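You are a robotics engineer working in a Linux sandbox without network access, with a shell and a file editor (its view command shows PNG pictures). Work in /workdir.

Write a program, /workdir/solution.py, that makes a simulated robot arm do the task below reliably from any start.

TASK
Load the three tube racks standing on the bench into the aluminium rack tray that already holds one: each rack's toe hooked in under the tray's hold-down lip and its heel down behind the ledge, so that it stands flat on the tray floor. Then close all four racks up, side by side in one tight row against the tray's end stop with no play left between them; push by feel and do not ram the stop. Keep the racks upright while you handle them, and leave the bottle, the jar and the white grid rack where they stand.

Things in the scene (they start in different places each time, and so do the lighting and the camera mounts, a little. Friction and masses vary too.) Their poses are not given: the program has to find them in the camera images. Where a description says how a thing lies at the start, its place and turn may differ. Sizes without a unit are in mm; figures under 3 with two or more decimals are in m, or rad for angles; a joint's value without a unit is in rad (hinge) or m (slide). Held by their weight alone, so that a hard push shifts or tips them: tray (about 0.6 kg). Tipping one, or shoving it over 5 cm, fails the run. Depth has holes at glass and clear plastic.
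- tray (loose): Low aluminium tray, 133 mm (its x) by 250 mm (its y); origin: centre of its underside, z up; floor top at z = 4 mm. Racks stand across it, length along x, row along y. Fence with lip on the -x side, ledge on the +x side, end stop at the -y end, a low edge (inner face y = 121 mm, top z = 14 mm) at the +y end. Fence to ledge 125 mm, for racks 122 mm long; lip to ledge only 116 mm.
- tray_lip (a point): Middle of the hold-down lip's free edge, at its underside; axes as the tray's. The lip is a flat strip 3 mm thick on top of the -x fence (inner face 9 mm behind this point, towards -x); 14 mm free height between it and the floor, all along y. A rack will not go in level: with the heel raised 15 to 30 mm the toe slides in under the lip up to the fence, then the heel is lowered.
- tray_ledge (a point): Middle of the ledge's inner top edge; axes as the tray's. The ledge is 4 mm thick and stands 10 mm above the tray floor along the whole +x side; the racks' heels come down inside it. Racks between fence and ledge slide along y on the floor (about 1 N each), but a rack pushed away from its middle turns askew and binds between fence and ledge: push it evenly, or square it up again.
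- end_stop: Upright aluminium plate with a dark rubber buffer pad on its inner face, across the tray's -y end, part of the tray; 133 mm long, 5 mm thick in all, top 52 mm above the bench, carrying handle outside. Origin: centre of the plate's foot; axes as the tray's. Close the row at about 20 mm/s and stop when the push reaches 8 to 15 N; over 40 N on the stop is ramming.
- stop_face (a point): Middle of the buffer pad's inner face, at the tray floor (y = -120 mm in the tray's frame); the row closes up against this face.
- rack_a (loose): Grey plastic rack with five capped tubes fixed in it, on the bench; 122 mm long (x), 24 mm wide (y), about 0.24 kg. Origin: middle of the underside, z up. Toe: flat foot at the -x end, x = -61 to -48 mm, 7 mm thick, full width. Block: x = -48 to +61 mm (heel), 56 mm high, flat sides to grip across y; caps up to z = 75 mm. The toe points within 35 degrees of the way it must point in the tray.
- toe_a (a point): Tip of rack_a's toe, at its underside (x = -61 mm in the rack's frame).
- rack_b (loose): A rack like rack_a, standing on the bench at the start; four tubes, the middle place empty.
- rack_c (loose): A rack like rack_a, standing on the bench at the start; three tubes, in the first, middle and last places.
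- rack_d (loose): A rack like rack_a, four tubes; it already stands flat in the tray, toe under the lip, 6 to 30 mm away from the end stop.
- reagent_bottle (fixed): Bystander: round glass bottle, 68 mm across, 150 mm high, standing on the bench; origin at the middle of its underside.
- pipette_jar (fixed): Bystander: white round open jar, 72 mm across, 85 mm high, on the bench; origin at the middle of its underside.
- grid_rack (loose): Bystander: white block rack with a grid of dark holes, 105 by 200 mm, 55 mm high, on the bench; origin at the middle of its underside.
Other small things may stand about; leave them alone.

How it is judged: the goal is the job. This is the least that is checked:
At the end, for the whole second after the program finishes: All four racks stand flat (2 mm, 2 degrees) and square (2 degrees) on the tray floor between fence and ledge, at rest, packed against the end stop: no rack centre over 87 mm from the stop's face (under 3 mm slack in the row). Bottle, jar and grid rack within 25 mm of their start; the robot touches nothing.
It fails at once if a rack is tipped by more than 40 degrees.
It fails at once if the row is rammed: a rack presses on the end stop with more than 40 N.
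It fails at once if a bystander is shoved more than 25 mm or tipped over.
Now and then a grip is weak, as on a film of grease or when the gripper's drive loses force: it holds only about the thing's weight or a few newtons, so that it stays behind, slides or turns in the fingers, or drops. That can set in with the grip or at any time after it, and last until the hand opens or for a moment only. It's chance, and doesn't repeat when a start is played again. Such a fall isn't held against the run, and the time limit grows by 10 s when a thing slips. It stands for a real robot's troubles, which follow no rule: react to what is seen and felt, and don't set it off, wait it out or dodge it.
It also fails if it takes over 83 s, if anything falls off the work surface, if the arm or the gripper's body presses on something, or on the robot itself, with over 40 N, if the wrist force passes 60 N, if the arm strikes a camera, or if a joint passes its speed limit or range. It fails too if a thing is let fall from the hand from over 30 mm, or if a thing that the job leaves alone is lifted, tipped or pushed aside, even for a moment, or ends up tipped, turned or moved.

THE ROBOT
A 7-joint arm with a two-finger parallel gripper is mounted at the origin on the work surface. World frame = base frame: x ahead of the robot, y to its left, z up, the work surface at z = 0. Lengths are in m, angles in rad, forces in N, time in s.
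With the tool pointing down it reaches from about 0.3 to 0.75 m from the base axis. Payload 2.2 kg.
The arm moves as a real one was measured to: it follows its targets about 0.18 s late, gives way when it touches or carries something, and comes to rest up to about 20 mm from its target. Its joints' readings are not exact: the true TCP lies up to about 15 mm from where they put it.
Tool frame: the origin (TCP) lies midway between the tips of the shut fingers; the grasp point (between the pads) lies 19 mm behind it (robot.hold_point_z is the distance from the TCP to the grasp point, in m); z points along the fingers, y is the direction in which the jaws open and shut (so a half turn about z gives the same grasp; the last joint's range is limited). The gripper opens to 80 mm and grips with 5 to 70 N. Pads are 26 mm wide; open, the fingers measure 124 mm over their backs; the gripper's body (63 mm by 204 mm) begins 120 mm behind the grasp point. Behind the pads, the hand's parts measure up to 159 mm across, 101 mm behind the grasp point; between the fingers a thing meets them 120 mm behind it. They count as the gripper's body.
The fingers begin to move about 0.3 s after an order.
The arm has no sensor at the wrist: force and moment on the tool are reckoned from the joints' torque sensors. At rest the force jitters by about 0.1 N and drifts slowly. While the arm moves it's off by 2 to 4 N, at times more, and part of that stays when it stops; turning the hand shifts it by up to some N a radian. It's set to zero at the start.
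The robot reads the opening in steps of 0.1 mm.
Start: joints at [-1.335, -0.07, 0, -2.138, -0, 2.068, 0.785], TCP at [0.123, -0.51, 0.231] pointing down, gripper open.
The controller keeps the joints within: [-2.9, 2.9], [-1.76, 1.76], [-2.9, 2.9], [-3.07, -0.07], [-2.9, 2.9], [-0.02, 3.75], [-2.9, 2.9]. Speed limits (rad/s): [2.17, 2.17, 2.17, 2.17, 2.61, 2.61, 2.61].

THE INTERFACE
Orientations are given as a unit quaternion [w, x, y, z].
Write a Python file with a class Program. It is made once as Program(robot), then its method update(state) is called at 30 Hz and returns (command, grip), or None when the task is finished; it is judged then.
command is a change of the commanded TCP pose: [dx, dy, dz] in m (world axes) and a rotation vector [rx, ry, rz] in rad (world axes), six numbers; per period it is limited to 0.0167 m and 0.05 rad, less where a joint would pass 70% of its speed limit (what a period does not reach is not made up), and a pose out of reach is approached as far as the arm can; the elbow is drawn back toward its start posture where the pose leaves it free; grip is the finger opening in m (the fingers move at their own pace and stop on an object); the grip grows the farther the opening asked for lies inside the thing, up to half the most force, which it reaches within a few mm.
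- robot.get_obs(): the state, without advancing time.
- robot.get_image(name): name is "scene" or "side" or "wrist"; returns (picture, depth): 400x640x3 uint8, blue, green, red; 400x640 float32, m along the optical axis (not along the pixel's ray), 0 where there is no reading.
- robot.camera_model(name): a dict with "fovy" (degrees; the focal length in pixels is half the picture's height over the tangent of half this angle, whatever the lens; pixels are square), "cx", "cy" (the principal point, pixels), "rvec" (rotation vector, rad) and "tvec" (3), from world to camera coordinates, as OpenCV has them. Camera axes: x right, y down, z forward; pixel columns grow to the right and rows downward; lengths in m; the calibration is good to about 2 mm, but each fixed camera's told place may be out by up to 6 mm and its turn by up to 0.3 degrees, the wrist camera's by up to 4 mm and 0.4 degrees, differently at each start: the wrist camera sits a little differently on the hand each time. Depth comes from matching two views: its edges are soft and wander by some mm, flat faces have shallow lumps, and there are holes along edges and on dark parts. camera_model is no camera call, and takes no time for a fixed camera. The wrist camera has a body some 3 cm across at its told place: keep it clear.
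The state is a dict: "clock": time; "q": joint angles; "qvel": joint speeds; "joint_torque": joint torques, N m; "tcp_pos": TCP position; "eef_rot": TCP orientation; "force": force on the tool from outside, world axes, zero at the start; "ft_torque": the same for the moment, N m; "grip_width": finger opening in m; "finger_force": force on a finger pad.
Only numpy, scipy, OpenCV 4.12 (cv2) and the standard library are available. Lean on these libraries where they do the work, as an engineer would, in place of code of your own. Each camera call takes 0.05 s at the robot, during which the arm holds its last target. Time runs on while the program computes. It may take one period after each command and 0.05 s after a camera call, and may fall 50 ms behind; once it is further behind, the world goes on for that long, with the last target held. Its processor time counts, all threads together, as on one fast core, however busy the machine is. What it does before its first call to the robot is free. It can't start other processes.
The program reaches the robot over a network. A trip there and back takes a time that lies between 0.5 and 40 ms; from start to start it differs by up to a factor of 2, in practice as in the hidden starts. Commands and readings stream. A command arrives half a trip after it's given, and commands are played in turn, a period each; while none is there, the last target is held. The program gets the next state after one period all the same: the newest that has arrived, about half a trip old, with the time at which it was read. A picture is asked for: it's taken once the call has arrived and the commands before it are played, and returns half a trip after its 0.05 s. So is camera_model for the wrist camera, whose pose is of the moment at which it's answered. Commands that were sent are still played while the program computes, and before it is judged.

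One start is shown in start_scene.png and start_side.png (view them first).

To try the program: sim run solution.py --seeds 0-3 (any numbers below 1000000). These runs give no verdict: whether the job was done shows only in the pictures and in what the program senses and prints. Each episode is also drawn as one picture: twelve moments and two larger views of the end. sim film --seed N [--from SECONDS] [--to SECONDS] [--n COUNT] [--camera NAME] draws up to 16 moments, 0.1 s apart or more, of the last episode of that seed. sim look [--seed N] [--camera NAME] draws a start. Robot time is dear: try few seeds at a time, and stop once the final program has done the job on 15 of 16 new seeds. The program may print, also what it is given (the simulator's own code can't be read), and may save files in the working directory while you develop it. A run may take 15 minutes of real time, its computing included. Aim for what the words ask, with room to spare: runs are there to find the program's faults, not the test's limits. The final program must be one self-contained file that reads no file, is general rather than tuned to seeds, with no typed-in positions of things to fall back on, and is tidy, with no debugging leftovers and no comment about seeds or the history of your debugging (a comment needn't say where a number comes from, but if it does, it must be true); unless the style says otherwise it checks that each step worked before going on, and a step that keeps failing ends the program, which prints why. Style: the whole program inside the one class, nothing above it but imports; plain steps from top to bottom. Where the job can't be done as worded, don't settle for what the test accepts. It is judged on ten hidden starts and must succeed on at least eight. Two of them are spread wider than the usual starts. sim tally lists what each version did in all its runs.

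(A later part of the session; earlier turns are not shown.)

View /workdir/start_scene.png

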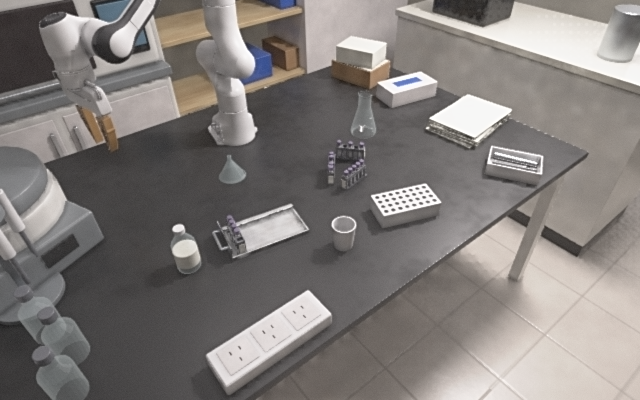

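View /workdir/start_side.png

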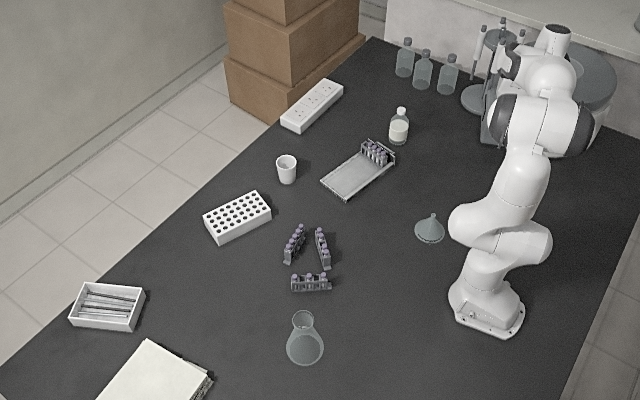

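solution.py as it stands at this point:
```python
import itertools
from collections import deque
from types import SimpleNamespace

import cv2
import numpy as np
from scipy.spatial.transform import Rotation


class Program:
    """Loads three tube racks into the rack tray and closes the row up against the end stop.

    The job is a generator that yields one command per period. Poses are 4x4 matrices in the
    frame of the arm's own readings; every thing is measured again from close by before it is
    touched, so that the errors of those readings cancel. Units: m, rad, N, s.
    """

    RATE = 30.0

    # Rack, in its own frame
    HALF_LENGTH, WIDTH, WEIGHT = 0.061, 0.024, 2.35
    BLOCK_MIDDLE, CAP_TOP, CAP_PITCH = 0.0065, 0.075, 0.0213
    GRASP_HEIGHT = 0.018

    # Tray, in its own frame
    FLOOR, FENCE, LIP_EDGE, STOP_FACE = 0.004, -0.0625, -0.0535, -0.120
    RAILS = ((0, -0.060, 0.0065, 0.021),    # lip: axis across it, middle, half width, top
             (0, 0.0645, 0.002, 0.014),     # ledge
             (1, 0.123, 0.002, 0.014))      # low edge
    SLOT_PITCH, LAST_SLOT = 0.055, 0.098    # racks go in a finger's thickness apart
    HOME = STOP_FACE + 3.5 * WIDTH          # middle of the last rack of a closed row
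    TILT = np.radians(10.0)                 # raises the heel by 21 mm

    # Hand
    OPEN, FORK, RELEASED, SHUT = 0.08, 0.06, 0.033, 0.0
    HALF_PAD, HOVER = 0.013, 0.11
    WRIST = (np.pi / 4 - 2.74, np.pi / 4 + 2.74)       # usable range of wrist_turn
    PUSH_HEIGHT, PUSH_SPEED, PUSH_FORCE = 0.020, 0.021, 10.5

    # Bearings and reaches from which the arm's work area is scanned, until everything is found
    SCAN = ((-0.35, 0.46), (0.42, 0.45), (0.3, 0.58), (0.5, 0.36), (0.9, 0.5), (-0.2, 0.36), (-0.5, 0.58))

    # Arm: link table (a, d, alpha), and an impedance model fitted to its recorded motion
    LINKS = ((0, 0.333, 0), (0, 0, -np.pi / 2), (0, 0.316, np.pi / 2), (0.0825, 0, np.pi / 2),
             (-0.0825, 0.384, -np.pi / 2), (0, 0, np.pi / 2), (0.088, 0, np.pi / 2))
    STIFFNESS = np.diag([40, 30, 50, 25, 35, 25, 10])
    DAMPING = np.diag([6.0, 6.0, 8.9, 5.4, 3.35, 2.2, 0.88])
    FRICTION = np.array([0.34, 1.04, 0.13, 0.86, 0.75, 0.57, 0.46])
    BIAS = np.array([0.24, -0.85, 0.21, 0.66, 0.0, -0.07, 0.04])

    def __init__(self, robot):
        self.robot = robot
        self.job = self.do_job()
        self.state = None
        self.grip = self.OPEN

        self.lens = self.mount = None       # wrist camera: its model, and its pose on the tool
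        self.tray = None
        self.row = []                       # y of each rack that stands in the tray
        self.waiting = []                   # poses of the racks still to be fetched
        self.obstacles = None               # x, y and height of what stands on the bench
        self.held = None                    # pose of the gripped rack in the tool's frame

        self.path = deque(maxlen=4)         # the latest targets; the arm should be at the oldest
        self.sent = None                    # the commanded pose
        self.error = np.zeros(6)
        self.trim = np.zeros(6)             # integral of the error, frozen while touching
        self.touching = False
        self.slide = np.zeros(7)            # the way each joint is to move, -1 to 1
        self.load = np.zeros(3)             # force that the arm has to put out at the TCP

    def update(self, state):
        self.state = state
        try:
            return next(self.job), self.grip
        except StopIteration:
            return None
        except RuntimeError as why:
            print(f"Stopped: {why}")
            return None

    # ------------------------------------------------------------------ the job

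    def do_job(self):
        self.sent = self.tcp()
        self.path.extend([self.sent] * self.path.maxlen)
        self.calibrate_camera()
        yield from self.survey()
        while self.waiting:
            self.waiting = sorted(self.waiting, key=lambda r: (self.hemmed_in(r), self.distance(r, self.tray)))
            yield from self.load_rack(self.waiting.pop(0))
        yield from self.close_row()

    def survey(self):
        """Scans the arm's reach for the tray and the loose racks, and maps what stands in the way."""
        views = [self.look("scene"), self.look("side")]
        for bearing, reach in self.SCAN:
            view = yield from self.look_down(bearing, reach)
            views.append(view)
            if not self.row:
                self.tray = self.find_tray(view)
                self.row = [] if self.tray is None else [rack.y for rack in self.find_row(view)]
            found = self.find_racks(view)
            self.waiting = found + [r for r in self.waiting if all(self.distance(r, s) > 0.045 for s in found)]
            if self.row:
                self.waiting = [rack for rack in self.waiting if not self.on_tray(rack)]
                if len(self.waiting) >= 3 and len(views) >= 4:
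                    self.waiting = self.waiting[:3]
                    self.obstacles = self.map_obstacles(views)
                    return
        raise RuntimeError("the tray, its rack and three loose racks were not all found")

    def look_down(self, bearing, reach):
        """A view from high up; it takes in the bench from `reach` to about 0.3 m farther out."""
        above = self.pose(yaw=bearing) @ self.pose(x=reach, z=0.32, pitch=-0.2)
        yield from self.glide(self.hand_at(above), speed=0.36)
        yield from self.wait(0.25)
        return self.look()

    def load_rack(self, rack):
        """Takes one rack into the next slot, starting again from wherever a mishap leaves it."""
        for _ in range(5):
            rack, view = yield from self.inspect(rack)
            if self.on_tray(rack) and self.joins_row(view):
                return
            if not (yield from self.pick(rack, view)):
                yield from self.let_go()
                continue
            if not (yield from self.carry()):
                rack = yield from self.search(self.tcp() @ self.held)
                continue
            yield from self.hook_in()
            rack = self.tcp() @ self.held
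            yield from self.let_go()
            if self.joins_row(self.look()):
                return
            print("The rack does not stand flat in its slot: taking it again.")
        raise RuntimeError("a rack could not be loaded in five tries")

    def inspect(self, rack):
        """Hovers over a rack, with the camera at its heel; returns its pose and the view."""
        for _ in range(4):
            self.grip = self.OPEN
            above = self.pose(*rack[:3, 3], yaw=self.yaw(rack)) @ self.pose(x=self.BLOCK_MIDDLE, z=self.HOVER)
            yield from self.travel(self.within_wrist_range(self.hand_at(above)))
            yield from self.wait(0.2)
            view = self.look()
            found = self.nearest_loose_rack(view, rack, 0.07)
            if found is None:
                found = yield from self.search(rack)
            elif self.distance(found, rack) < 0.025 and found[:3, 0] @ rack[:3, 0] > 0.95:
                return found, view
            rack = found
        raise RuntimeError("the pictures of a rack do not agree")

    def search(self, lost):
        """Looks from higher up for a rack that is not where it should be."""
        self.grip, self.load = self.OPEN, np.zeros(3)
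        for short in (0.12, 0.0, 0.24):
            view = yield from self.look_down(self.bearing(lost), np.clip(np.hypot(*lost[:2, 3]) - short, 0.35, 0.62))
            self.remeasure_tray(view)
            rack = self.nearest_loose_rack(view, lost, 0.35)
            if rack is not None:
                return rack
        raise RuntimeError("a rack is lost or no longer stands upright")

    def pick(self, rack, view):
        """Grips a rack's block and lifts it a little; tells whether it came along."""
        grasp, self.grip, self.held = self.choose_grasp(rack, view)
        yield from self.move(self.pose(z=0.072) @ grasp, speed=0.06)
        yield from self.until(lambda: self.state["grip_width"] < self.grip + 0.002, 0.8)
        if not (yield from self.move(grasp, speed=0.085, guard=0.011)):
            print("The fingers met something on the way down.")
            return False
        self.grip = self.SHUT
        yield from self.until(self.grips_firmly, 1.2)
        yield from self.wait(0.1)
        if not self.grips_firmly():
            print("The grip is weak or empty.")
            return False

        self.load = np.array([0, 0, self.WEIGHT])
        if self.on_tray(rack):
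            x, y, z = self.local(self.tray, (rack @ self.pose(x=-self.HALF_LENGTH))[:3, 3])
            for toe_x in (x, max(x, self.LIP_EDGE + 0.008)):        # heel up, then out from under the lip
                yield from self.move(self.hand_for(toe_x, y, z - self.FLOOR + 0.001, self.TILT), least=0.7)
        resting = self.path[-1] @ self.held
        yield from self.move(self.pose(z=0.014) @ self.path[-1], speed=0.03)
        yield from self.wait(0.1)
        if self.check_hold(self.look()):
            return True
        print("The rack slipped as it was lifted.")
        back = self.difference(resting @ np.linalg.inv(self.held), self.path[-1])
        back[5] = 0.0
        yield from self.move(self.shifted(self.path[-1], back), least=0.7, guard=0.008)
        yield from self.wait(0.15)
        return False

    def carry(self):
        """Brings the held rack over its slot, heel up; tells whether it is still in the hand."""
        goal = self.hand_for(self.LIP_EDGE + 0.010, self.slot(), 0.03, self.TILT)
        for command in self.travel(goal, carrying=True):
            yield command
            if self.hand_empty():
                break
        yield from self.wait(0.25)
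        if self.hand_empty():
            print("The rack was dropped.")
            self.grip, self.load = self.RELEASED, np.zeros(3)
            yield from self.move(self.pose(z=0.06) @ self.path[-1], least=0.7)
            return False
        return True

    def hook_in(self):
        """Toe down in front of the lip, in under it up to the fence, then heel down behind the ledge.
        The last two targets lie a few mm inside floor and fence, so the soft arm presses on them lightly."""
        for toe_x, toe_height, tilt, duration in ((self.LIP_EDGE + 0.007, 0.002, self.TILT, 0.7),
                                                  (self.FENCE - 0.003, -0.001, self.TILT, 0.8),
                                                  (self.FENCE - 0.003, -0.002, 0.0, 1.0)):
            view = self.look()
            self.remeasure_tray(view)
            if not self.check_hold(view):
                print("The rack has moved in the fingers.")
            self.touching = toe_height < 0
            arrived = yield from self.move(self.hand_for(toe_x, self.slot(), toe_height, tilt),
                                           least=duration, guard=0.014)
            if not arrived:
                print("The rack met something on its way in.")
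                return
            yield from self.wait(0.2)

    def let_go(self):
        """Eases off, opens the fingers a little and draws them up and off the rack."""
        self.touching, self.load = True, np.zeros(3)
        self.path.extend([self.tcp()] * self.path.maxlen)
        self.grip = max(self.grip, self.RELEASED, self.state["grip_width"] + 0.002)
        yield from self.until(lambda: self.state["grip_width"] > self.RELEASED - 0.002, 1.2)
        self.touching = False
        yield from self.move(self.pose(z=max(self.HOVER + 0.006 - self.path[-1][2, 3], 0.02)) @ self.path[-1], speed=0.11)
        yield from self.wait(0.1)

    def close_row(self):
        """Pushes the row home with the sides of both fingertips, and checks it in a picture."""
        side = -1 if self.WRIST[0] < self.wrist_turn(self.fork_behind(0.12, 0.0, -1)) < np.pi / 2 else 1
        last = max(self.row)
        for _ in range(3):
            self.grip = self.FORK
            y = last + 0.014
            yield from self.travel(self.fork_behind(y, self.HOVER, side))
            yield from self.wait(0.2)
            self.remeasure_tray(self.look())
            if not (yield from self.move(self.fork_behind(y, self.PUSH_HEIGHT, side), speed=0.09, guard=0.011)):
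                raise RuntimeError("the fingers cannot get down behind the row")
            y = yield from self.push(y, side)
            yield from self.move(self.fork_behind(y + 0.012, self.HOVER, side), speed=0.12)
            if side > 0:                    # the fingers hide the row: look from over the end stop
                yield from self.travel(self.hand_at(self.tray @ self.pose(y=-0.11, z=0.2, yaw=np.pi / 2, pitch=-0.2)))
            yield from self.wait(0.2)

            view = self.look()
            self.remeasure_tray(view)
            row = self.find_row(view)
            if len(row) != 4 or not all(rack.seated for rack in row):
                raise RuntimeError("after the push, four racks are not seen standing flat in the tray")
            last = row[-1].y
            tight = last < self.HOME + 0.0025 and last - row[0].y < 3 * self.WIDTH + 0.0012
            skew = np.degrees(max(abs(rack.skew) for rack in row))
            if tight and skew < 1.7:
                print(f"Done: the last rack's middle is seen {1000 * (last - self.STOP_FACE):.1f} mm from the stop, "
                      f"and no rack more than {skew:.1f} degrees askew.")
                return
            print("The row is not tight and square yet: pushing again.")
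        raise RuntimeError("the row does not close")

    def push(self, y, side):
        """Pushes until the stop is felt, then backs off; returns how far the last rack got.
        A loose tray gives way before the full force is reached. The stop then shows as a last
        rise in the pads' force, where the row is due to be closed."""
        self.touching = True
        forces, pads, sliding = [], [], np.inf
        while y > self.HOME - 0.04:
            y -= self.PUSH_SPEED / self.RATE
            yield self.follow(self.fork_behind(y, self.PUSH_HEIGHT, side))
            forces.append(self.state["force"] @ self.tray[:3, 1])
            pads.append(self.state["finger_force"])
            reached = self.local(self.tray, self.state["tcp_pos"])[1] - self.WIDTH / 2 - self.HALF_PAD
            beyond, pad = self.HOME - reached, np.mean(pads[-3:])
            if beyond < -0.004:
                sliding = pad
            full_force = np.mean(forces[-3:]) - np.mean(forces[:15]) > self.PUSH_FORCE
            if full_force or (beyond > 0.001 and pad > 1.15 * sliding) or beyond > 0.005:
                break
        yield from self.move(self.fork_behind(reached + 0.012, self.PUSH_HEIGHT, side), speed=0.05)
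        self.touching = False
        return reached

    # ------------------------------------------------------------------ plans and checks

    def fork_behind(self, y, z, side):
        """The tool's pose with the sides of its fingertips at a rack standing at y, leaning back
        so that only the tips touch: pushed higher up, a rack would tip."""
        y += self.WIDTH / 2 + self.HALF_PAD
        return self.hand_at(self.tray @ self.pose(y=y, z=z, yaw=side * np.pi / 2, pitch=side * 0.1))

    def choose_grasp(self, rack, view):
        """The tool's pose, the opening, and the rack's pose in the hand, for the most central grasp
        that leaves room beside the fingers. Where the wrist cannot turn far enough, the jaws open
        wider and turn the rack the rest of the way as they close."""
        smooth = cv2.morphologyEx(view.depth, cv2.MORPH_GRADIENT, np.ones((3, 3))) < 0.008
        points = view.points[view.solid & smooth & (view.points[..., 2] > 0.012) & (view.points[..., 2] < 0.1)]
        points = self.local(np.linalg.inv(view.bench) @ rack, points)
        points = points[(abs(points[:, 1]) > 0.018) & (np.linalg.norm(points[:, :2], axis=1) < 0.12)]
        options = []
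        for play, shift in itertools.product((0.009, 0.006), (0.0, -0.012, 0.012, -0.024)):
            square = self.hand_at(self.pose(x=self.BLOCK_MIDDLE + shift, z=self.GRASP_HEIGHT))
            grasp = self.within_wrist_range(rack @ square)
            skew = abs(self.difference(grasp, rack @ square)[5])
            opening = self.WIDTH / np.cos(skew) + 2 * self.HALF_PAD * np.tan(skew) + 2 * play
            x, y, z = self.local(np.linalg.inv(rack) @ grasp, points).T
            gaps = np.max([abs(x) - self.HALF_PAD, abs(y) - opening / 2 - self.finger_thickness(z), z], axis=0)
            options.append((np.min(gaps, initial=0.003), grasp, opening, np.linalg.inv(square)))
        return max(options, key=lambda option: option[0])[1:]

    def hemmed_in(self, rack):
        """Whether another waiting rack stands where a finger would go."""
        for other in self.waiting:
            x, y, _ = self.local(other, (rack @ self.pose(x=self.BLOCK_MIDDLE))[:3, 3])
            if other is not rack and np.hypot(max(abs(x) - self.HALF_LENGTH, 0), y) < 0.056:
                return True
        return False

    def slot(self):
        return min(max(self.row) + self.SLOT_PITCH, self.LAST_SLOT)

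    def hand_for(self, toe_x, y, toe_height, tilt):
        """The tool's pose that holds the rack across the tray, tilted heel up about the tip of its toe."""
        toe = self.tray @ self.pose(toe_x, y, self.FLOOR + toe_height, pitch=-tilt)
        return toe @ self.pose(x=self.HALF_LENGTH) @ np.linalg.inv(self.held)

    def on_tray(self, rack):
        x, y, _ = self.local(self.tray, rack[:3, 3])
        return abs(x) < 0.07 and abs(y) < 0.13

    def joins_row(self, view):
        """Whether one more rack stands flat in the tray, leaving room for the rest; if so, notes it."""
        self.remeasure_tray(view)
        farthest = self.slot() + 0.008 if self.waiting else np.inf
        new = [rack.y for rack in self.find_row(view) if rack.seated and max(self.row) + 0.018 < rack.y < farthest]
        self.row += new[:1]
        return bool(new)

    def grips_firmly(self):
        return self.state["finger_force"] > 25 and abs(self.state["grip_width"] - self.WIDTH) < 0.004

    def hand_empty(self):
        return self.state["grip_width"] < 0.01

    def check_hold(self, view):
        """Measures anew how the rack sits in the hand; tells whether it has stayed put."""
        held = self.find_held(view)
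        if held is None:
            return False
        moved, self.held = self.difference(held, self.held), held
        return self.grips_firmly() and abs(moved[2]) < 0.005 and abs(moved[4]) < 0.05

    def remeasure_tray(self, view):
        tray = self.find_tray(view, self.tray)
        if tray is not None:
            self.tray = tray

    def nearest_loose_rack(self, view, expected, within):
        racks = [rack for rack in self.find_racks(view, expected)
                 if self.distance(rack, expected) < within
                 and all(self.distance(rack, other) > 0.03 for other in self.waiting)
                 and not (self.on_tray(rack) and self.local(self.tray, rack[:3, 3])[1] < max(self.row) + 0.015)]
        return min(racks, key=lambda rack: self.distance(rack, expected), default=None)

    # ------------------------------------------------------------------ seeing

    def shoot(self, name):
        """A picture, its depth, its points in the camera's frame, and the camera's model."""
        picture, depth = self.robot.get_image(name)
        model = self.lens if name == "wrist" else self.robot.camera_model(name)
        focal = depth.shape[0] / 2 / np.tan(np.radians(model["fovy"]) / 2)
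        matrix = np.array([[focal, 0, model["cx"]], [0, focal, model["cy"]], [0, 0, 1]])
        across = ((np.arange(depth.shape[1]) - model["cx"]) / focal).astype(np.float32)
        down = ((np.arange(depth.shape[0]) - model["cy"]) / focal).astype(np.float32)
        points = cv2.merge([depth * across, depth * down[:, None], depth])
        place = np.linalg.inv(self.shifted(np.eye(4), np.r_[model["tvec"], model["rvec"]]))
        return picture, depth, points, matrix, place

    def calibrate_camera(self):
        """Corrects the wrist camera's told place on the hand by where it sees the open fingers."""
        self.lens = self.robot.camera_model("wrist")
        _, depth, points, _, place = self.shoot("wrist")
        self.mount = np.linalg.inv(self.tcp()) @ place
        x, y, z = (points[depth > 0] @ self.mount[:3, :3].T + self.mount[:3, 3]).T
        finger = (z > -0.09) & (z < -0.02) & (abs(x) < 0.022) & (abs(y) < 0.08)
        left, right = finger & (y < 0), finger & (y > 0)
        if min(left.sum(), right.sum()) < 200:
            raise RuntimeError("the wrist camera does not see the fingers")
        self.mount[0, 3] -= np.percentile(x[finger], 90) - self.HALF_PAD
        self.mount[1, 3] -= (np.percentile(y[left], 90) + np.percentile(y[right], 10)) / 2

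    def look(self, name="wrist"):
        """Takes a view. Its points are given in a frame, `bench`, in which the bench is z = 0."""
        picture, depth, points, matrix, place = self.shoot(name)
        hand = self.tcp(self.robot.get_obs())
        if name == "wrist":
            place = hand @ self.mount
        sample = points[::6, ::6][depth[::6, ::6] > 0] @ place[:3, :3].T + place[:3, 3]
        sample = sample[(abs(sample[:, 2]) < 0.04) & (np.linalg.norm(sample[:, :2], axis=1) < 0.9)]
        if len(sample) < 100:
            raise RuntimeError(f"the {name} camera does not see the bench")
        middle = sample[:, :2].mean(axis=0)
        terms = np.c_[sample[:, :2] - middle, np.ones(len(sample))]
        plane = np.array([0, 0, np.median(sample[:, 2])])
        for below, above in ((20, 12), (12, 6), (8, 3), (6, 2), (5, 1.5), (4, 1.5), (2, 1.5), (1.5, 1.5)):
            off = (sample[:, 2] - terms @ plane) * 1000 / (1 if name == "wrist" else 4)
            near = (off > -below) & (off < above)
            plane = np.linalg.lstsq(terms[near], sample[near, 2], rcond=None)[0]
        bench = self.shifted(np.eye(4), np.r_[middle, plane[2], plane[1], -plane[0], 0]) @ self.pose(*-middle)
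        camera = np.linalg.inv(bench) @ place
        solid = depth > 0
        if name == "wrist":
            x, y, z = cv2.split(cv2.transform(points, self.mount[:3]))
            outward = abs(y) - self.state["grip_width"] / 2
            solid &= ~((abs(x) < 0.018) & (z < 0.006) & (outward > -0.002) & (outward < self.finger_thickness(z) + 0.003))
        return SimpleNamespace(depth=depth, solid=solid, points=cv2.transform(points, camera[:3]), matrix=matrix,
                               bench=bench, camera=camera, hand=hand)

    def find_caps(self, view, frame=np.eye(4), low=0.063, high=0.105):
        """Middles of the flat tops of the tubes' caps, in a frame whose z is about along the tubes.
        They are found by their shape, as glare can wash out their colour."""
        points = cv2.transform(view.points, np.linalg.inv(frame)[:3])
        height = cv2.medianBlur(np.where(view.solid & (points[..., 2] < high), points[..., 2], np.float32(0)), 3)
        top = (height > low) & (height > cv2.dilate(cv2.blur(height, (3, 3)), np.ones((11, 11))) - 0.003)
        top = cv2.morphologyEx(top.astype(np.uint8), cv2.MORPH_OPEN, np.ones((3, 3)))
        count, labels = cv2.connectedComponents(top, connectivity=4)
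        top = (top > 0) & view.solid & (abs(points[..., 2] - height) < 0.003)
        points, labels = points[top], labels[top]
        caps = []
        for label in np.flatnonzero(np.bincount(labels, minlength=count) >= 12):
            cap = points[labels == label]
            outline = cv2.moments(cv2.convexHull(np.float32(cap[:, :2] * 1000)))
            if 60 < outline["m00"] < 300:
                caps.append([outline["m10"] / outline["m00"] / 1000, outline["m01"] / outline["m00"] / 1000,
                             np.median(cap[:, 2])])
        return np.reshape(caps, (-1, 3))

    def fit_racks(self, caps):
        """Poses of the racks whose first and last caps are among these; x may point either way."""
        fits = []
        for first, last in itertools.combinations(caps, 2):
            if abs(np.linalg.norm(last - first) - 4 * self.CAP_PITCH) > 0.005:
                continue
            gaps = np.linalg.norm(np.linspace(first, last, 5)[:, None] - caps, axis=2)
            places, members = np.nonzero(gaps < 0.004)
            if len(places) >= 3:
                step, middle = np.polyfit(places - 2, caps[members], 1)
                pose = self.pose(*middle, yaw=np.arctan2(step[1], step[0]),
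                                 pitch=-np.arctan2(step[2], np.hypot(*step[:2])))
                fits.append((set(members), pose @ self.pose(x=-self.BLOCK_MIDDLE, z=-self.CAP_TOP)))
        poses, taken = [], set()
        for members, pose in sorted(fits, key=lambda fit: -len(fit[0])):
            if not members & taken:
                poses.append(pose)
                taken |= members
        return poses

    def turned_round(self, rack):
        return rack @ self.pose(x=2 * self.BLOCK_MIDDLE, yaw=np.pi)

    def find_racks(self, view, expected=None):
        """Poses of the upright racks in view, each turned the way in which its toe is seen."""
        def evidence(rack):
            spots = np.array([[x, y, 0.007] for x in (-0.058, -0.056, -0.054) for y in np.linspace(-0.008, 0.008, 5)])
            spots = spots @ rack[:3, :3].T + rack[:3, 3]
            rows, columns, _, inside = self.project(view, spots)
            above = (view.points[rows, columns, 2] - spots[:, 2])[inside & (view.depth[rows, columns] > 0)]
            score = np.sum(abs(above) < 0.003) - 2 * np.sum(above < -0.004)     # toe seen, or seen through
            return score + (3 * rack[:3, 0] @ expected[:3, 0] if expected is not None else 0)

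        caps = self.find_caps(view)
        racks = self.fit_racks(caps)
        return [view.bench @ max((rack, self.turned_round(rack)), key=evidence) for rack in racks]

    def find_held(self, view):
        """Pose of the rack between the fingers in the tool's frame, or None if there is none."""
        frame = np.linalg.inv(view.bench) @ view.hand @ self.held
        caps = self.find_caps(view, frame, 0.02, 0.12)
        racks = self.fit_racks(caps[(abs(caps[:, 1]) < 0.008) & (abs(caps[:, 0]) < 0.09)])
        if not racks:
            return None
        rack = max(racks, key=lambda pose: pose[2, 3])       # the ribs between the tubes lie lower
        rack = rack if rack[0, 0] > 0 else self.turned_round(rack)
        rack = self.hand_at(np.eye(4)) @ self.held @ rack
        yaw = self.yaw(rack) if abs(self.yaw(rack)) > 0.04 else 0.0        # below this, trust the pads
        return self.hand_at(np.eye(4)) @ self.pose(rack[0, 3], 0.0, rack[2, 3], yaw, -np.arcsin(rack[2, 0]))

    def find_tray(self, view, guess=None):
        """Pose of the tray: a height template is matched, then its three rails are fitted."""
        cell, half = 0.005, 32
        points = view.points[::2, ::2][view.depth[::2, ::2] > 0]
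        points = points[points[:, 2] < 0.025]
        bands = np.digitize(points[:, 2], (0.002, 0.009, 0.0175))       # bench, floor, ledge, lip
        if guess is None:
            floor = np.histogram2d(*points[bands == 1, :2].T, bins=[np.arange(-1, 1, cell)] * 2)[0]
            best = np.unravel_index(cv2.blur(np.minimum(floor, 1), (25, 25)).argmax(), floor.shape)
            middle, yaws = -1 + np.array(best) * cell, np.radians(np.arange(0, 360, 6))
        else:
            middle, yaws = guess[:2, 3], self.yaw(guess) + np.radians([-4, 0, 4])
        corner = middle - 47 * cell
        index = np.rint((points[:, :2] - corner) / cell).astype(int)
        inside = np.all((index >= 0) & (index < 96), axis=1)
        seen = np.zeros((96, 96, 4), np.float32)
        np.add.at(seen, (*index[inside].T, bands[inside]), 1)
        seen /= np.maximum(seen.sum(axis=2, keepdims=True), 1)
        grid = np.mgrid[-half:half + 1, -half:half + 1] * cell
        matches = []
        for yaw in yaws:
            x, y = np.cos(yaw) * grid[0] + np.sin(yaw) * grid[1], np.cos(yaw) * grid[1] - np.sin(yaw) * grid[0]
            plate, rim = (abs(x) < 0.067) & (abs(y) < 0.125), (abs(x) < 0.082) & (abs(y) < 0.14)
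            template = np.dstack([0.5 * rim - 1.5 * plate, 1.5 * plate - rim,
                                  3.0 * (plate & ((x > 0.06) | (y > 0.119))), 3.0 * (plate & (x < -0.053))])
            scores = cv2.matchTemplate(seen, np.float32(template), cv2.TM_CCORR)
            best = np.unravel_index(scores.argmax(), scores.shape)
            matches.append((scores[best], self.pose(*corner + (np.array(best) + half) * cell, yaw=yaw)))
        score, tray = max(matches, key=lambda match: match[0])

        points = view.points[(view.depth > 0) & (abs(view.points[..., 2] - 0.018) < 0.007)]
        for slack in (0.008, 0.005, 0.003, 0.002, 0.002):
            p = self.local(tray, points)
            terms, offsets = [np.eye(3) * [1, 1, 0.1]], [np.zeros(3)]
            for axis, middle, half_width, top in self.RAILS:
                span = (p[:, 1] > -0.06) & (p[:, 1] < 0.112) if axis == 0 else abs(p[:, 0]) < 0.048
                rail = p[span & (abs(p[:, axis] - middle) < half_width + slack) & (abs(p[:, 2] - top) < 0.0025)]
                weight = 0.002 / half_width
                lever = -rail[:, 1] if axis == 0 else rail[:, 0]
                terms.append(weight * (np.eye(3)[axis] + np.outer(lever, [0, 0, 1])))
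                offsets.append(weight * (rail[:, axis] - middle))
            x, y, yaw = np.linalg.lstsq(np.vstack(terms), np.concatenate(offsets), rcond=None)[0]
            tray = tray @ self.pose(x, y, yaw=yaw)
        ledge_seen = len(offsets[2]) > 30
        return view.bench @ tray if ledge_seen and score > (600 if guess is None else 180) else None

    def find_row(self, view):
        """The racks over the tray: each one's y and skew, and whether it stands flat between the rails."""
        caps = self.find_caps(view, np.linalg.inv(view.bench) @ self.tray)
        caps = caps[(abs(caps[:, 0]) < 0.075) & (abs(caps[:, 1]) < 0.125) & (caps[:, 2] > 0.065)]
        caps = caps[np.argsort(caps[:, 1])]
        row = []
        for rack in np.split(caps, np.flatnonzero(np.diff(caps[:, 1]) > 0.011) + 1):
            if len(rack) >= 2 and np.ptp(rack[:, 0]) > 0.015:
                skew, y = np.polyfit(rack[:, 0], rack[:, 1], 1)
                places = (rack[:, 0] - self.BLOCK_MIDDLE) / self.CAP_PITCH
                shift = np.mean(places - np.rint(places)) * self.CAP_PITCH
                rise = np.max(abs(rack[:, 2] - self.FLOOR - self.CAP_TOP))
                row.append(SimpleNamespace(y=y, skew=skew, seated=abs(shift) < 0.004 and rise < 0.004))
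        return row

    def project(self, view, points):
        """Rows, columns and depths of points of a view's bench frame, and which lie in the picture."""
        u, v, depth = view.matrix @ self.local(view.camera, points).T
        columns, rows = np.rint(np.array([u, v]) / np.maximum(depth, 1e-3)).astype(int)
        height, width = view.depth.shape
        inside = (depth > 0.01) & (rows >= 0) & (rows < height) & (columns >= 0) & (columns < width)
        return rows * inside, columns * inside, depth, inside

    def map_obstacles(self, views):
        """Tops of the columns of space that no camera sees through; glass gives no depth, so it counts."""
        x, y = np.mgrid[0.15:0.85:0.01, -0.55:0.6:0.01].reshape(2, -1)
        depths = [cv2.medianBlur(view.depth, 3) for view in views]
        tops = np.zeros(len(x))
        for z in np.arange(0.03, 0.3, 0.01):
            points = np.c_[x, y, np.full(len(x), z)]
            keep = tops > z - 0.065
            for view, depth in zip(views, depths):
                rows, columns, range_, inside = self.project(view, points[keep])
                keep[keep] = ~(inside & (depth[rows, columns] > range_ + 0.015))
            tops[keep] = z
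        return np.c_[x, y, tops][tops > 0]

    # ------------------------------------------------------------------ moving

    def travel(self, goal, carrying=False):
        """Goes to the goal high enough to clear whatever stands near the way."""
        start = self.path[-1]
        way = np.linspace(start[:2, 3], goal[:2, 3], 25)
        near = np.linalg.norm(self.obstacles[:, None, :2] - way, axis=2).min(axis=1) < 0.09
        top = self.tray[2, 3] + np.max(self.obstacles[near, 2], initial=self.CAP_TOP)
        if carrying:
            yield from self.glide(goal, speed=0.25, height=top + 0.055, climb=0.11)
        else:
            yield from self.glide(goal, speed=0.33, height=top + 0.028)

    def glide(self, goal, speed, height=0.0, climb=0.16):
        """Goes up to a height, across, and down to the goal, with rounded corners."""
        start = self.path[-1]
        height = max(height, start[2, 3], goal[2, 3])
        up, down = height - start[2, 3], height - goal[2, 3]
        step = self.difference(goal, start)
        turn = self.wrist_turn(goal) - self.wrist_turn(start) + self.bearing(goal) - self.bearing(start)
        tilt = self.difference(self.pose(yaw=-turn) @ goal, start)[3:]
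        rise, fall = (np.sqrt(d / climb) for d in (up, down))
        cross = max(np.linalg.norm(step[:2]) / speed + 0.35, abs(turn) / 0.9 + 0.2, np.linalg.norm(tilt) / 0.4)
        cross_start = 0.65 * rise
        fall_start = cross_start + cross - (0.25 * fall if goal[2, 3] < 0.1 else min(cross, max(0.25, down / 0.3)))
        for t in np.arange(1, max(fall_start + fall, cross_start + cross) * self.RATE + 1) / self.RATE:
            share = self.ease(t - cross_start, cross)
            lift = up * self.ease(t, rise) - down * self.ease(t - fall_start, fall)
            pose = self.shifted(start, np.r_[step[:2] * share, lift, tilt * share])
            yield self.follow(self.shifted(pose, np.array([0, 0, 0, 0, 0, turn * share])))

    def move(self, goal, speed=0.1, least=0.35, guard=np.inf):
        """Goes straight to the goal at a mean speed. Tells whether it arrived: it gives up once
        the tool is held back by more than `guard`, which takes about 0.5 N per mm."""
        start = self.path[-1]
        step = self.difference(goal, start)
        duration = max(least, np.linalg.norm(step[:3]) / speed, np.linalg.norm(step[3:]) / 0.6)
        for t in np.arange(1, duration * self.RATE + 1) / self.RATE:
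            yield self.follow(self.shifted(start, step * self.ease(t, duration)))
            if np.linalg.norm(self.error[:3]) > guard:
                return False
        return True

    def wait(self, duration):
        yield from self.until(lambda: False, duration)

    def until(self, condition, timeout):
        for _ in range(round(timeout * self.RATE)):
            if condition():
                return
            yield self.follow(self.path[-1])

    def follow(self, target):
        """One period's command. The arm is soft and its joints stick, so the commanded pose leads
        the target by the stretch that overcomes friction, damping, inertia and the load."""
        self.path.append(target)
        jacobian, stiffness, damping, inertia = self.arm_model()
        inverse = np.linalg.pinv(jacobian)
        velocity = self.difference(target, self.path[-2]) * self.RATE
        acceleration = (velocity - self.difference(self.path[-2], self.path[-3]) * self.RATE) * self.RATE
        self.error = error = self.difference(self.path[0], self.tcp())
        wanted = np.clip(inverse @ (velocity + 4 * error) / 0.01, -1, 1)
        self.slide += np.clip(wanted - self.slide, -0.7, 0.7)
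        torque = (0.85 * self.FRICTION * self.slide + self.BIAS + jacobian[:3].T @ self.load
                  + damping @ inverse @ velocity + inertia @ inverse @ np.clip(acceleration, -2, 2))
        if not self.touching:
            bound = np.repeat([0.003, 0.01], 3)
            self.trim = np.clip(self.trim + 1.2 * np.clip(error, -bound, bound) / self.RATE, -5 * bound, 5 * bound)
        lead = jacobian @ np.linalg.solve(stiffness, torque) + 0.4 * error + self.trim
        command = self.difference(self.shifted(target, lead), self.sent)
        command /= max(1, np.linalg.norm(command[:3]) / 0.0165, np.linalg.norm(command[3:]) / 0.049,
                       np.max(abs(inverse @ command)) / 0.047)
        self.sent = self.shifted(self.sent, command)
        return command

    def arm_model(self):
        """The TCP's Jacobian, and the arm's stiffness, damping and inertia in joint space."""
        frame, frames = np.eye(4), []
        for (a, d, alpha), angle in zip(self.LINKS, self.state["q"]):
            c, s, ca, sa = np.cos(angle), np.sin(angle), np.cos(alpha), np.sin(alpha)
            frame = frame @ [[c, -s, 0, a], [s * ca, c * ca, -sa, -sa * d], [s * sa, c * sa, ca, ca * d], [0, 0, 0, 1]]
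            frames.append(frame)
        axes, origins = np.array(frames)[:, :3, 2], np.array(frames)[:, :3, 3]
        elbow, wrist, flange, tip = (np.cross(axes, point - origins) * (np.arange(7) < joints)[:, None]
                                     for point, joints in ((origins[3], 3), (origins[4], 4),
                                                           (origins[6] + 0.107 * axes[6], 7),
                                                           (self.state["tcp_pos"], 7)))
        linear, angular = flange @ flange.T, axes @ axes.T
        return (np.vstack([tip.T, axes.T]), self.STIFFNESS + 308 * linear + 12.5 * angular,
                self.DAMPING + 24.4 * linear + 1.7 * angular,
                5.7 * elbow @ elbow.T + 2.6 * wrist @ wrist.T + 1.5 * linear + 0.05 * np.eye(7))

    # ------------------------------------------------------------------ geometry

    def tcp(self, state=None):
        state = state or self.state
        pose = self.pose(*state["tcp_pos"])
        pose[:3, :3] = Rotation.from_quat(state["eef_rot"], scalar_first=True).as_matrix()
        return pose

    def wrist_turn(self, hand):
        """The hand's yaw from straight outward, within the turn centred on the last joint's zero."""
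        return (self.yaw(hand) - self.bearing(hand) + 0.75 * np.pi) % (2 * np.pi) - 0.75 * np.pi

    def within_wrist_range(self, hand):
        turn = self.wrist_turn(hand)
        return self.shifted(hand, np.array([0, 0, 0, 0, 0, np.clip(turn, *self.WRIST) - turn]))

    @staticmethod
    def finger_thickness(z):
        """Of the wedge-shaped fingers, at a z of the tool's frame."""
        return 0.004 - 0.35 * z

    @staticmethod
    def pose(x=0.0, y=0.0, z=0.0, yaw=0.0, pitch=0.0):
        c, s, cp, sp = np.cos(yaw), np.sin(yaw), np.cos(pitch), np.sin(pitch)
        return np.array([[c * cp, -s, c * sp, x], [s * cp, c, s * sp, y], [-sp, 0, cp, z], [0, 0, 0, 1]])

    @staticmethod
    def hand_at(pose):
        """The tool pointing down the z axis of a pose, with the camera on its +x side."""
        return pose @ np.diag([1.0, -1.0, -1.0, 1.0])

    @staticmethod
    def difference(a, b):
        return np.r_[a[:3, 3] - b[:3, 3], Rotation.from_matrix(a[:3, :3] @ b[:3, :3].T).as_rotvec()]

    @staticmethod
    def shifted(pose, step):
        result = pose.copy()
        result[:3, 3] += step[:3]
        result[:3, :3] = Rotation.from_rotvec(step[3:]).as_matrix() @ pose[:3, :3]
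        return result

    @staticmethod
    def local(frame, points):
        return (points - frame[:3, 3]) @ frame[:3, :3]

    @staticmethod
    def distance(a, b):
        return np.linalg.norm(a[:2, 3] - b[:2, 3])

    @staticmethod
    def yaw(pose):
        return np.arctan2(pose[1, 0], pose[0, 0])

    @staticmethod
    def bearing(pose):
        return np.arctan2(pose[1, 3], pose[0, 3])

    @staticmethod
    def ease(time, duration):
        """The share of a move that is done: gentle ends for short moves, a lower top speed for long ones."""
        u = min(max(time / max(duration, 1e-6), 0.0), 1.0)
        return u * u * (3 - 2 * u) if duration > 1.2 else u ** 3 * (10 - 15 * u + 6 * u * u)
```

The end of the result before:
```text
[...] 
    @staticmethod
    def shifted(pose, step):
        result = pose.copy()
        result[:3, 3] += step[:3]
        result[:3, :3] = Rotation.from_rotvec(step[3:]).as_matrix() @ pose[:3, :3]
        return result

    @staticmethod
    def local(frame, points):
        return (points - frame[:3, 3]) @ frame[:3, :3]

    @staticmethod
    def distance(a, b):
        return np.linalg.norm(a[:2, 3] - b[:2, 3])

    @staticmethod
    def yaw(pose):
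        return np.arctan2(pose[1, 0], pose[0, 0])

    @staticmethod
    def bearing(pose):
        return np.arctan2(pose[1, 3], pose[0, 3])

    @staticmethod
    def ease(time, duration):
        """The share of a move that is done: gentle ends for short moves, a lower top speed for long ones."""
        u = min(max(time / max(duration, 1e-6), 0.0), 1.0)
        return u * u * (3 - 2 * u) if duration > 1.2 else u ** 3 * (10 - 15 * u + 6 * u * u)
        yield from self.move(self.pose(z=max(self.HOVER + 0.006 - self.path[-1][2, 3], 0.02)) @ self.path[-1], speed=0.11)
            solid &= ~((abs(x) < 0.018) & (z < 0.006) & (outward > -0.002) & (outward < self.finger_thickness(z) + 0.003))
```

```bash
cd /workdir; python3 - <<'E'
s=open('solution.py').read()
def rep(a,b):
    global s
    assert s.count(a)==1,(s.count(a),a); s=s.replace(a,b)
rep('''        yield from self.move(self.pose(z=max(self.HOVER + 0.006 - self.path[-1][2, 3], 0.02)) @ self.path[-1], speed=0.11)
''','''        rise = max(self.tray[2, 3] + self.HOVER - self.path[-1][2, 3], 0.02)
        yield from self.move(self.pose(z=rise) @ self.path[-1], speed=0.11)
''')
rep('''            solid &= ~((abs(x) < 0.018) & (z < 0.006) & (outward > -0.002) & (outward < self.finger_thickness(z) + 0.003))
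''','''            finger = (abs(x) < 0.018) & (z < 0.006) & (outward > -0.002) & (outward < self.finger_thickness(z) + 0.003)
            solid &= ~finger
''')
rep('''1.0)):
            view = self.look()
''','''1.0)):
            if self.hand_empty():
                print("The rack was dropped.")
                return
            view = self.look()
''')
rep('''                print("The rack has moved in the fingers.")''','''                print("The grip has given way: going on from where the rack now sits.")''')
rep('''        back[5] = 0.0
''','''        back[5] = 0.0                       # set it down level, without twisting it
''')
rep('''        caps = self.find_caps(view)
        racks = self.fit_racks(caps)
''','''        racks = self.fit_racks(self.find_caps(view))
''')
rep('''        """Goes up to a height, across, and down to the goal, with rounded corners."""''','''        """Goes up to a height, across, and down to the goal, with rounded corners, turning the hand
        the way round that the wrist allows. Going up or down by d takes sqrt(d / climb)."""''')
rep('''Its points are given in a frame, `bench`, in which the bench is z = 0."""''','''Its points are given in a frame, `bench`, in which the bench is z = 0;
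        `solid` marks the pixels that have a depth and are not the fingers."""''')
open('solution.py','w').write(s)
E
awk 'length>120' solution.py; sed -n 300,440p solution.py; sim run solution.py --seeds 100-103 | tee final.log
```

```text

    # ------------------------------------------------------------------ plans and checks

    def fork_behind(self, y, z, side):
        """The tool's pose with the sides of its fingertips at a rack standing at y, leaning back
        so that only the tips touch: pushed higher up, a rack would tip."""
        y += self.WIDTH / 2 + self.HALF_PAD
        return self.hand_at(self.tray @ self.pose(y=y, z=z, yaw=side * np.pi / 2, pitch=side * 0.1))

    def choose_grasp(self, rack, view):
        """The tool's pose, the opening, and the rack's pose in the hand, for the most central grasp
        that leaves room beside the fingers. Where the wrist cannot turn far enough, the jaws open
        wider and turn the rack the rest of the way as they close."""
        smooth = cv2.morphologyEx(view.depth, cv2.MORPH_GRADIENT, np.ones((3, 3))) < 0.008
        points = view.points[view.solid & smooth & (view.points[..., 2] > 0.012) & (view.points[..., 2] < 0.1)]
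        points = self.local(np.linalg.inv(view.bench) @ rack, points)
        points = points[(abs(points[:, 1]) > 0.018) & (np.linalg.norm(points[:, :2], axis=1) < 0.12)]
        options = []
        for play, shift in itertools.product((0.009, 0.006), (0.0, -0.012, 0.012, -0.024)):
            square = self.hand_at(self.pose(x=self.BLOCK_MIDDLE + shift, z=self.GRASP_HEIGHT))
            grasp = self.within_wrist_range(rack @ square)
            skew = abs(self.difference(grasp, rack @ square)[5])
            opening = self.WIDTH / np.cos(skew) + 2 * self.HALF_PAD * np.tan(skew) + 2 * play
            x, y, z = self.local(np.linalg.inv(rack) @ grasp, points).T
            gaps = np.max([abs(x) - self.HALF_PAD, abs(y) - opening / 2 - self.finger_thickness(z), z], axis=0)
            options.append((np.min(gaps, initial=0.003), grasp, opening, np.linalg.inv(square)))
        return max(options, key=lambda option: option[0])[1:]

    def hemmed_in(self, rack):
        """Whether another waiting rack stands where a finger would go."""
        for other in self.waiting:
            x, y, _ = self.local(other, (rack @ self.pose(x=self.BLOCK_MIDDLE))[:3, 3])
            if other is not rack and np.hypot(max(abs(x) - self.HALF_LENGTH, 0), y) < 0.056:
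                return True
        return False

    def slot(self):
        return min(max(self.row) + self.SLOT_PITCH, self.LAST_SLOT)

    def hand_for(self, toe_x, y, toe_height, tilt):
        """The tool's pose that holds the rack across the tray, tilted heel up about the tip of its toe."""
        toe = self.tray @ self.pose(toe_x, y, self.FLOOR + toe_height, pitch=-tilt)
        return toe @ self.pose(x=self.HALF_LENGTH) @ np.linalg.inv(self.held)

    def on_tray(self, rack):
        x, y, _ = self.local(self.tray, rack[:3, 3])
        return abs(x) < 0.07 and abs(y) < 0.13

    def joins_row(self, view):
        """Whether one more rack stands flat in the tray, leaving room for the rest; if so, notes it."""
        self.remeasure_tray(view)
        farthest = self.slot() + 0.008 if self.waiting else np.inf
        new = [rack.y for rack in self.find_row(view) if rack.seated and max(self.row) + 0.018 < rack.y < farthest]
        self.row += new[:1]
        return bool(new)

    def grips_firmly(self):
        return self.state["finger_force"] > 25 and abs(self.state["grip_width"] - self.WIDTH) < 0.004

    def hand_empty(self):
        return self.state["grip_width"] < 0.01

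    def check_hold(self, view):
        """Measures anew how the rack sits in the hand; tells whether it has stayed put."""
        held = self.find_held(view)
        if held is None:
            return False
        moved, self.held = self.difference(held, self.held), held
        return self.grips_firmly() and abs(moved[2]) < 0.005 and abs(moved[4]) < 0.05

    def remeasure_tray(self, view):
        tray = self.find_tray(view, self.tray)
        if tray is not None:
            self.tray = tray

    def nearest_loose_rack(self, view, expected, within):
        racks = [rack for rack in self.find_racks(view, expected)
                 if self.distance(rack, expected) < within
                 and all(self.distance(rack, other) > 0.03 for other in self.waiting)
                 and not (self.on_tray(rack) and self.local(self.tray, rack[:3, 3])[1] < max(self.row) + 0.015)]
        return min(racks, key=lambda rack: self.distance(rack, expected), default=None)

    # ------------------------------------------------------------------ seeing

    def shoot(self, name):
        """A picture, its depth, its points in the camera's frame, and the camera's model."""
        picture, depth = self.robot.get_image(name)
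        model = self.lens if name == "wrist" else self.robot.camera_model(name)
        focal = depth.shape[0] / 2 / np.tan(np.radians(model["fovy"]) / 2)
        matrix = np.array([[focal, 0, model["cx"]], [0, focal, model["cy"]], [0, 0, 1]])
        across = ((np.arange(depth.shape[1]) - model["cx"]) / focal).astype(np.float32)
        down = ((np.arange(depth.shape[0]) - model["cy"]) / focal).astype(np.float32)
        points = cv2.merge([depth * across, depth * down[:, None], depth])
        place = np.linalg.inv(self.shifted(np.eye(4), np.r_[model["tvec"], model["rvec"]]))
        return picture, depth, points, matrix, place

    def calibrate_camera(self):
        """Corrects the wrist camera's told place on the hand by where it sees the open fingers."""
        self.lens = self.robot.camera_model("wrist")
        _, depth, points, _, place = self.shoot("wrist")
        self.mount = np.linalg.inv(self.tcp()) @ place
        x, y, z = (points[depth > 0] @ self.mount[:3, :3].T + self.mount[:3, 3]).T
        finger = (z > -0.09) & (z < -0.02) & (abs(x) < 0.022) & (abs(y) < 0.08)
        left, right = finger & (y < 0), finger & (y > 0)
        if min(left.sum(), right.sum()) < 200:
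            raise RuntimeError("the wrist camera does not see the fingers")
        self.mount[0, 3] -= np.percentile(x[finger], 90) - self.HALF_PAD
        self.mount[1, 3] -= (np.percentile(y[left], 90) + np.percentile(y[right], 10)) / 2

    def look(self, name="wrist"):
        """Takes a view. Its points are given in a frame, `bench`, in which the bench is z = 0;
        `solid` marks the pixels that have a depth and are not the fingers."""
        picture, depth, points, matrix, place = self.shoot(name)
        hand = self.tcp(self.robot.get_obs())
        if name == "wrist":
            place = hand @ self.mount
        sample = points[::6, ::6][depth[::6, ::6] > 0] @ place[:3, :3].T + place[:3, 3]
        sample = sample[(abs(sample[:, 2]) < 0.04) & (np.linalg.norm(sample[:, :2], axis=1) < 0.9)]
        if len(sample) < 100:
            raise RuntimeError(f"the {name} camera does not see the bench")
        middle = sample[:, :2].mean(axis=0)
        terms = np.c_[sample[:, :2] - middle, np.ones(len(sample))]
        plane = np.array([0, 0, np.median(sample[:, 2])])
        for below, above in ((20, 12), (12, 6), (8, 3), (6, 2), (5, 1.5), (4, 1.5), (2, 1.5), (1.5, 1.5)):
            off = (sample[:, 2] - terms @ plane) * 1000 / (1 if name == "wrist" else 4)
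            near = (off > -below) & (off < above)
            plane = np.linalg.lstsq(terms[near], sample[near, 2], rcond=None)[0]
        bench = self.shifted(np.eye(4), np.r_[middle, plane[2], plane[1], -plane[0], 0]) @ self.pose(*-middle)
        camera = np.linalg.inv(bench) @ place
        solid = depth > 0
        if name == "wrist":
            x, y, z = cv2.split(cv2.transform(points, self.mount[:3]))
            outward = abs(y) - self.state["grip_width"] / 2
            finger = (abs(x) < 0.018) & (z < 0.006) & (outward > -0.002) & (outward < self.finger_thickness(z) + 0.003)
            solid &= ~finger
        return SimpleNamespace(depth=depth, solid=solid, points=cv2.transform(points, camera[:3]), matrix=matrix,
                               bench=bench, camera=camera, hand=hand)

    def find_caps(self, view, frame=np.eye(4), low=0.063, high=0.105):
        """Middles of the flat tops of the tubes' caps, in a frame whose z is about along the tubes.
        They are found by their shape, as glare can wash out their colour."""
seed 100: ran (74.13 s, 0.08 s of it while the program computed)
  peaks (forces smoothed over 0.04 s; joint_speed as a share of its limit): {'wrist_N': 4.32, 'joint_speed': 0.59}
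  printed:
    The rack slipped as it was lifted.
    The row is not tight and square yet: pushing again.
    The row is not tight and square yet: pushing again.
    Done: the last rack's middle is seen 86.1 mm from the stop, and no rack more than 1.2 degrees askew.
seed 101: ran (61.12 s, 0.1 s of it while the program computed)
  peaks (forces smoothed over 0.04 s; joint_speed as a share of its limit): {'wrist_N': 3.93, 'joint_speed': 0.55}
  printed:
    Done: the last rack's middle is seen 84.7 mm from the stop, and no rack more than 0.6 degrees askew.
seed 102: ran (66.23 s, 0.08 s of it while the program computed)
  peaks (forces smoothed over 0.04 s; joint_speed as a share of its limit): {'wrist_N': 3.6, 'joint_speed': 0.55}
  printed:
    Done: the last rack's middle is seen 84.6 mm from the stop, and no rack more than 0.4 degrees askew.
seed 103: ran (67.04 s, 0.06 s of it while the program computed)
  peaks (forces smoothed over 0.04 s; joint_speed as a share of its limit): {'wrist_N': 4.02, 'joint_speed': 0.57}
  printed:
    Done: the last rack's middle is seen 85.2 mm from the stop, and no rack more than 0.4 degrees askew.
seed 100 drawn, picture: /workdir/pics/film_23_100.png
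seed 101 drawn, picture: /workdir/pics/film_23_101.png
seed 102 drawn, picture: /workdir/pics/film_23_102.png
seed 103 drawn, picture: /workdir/pics/film_23_103.png
4 run
```

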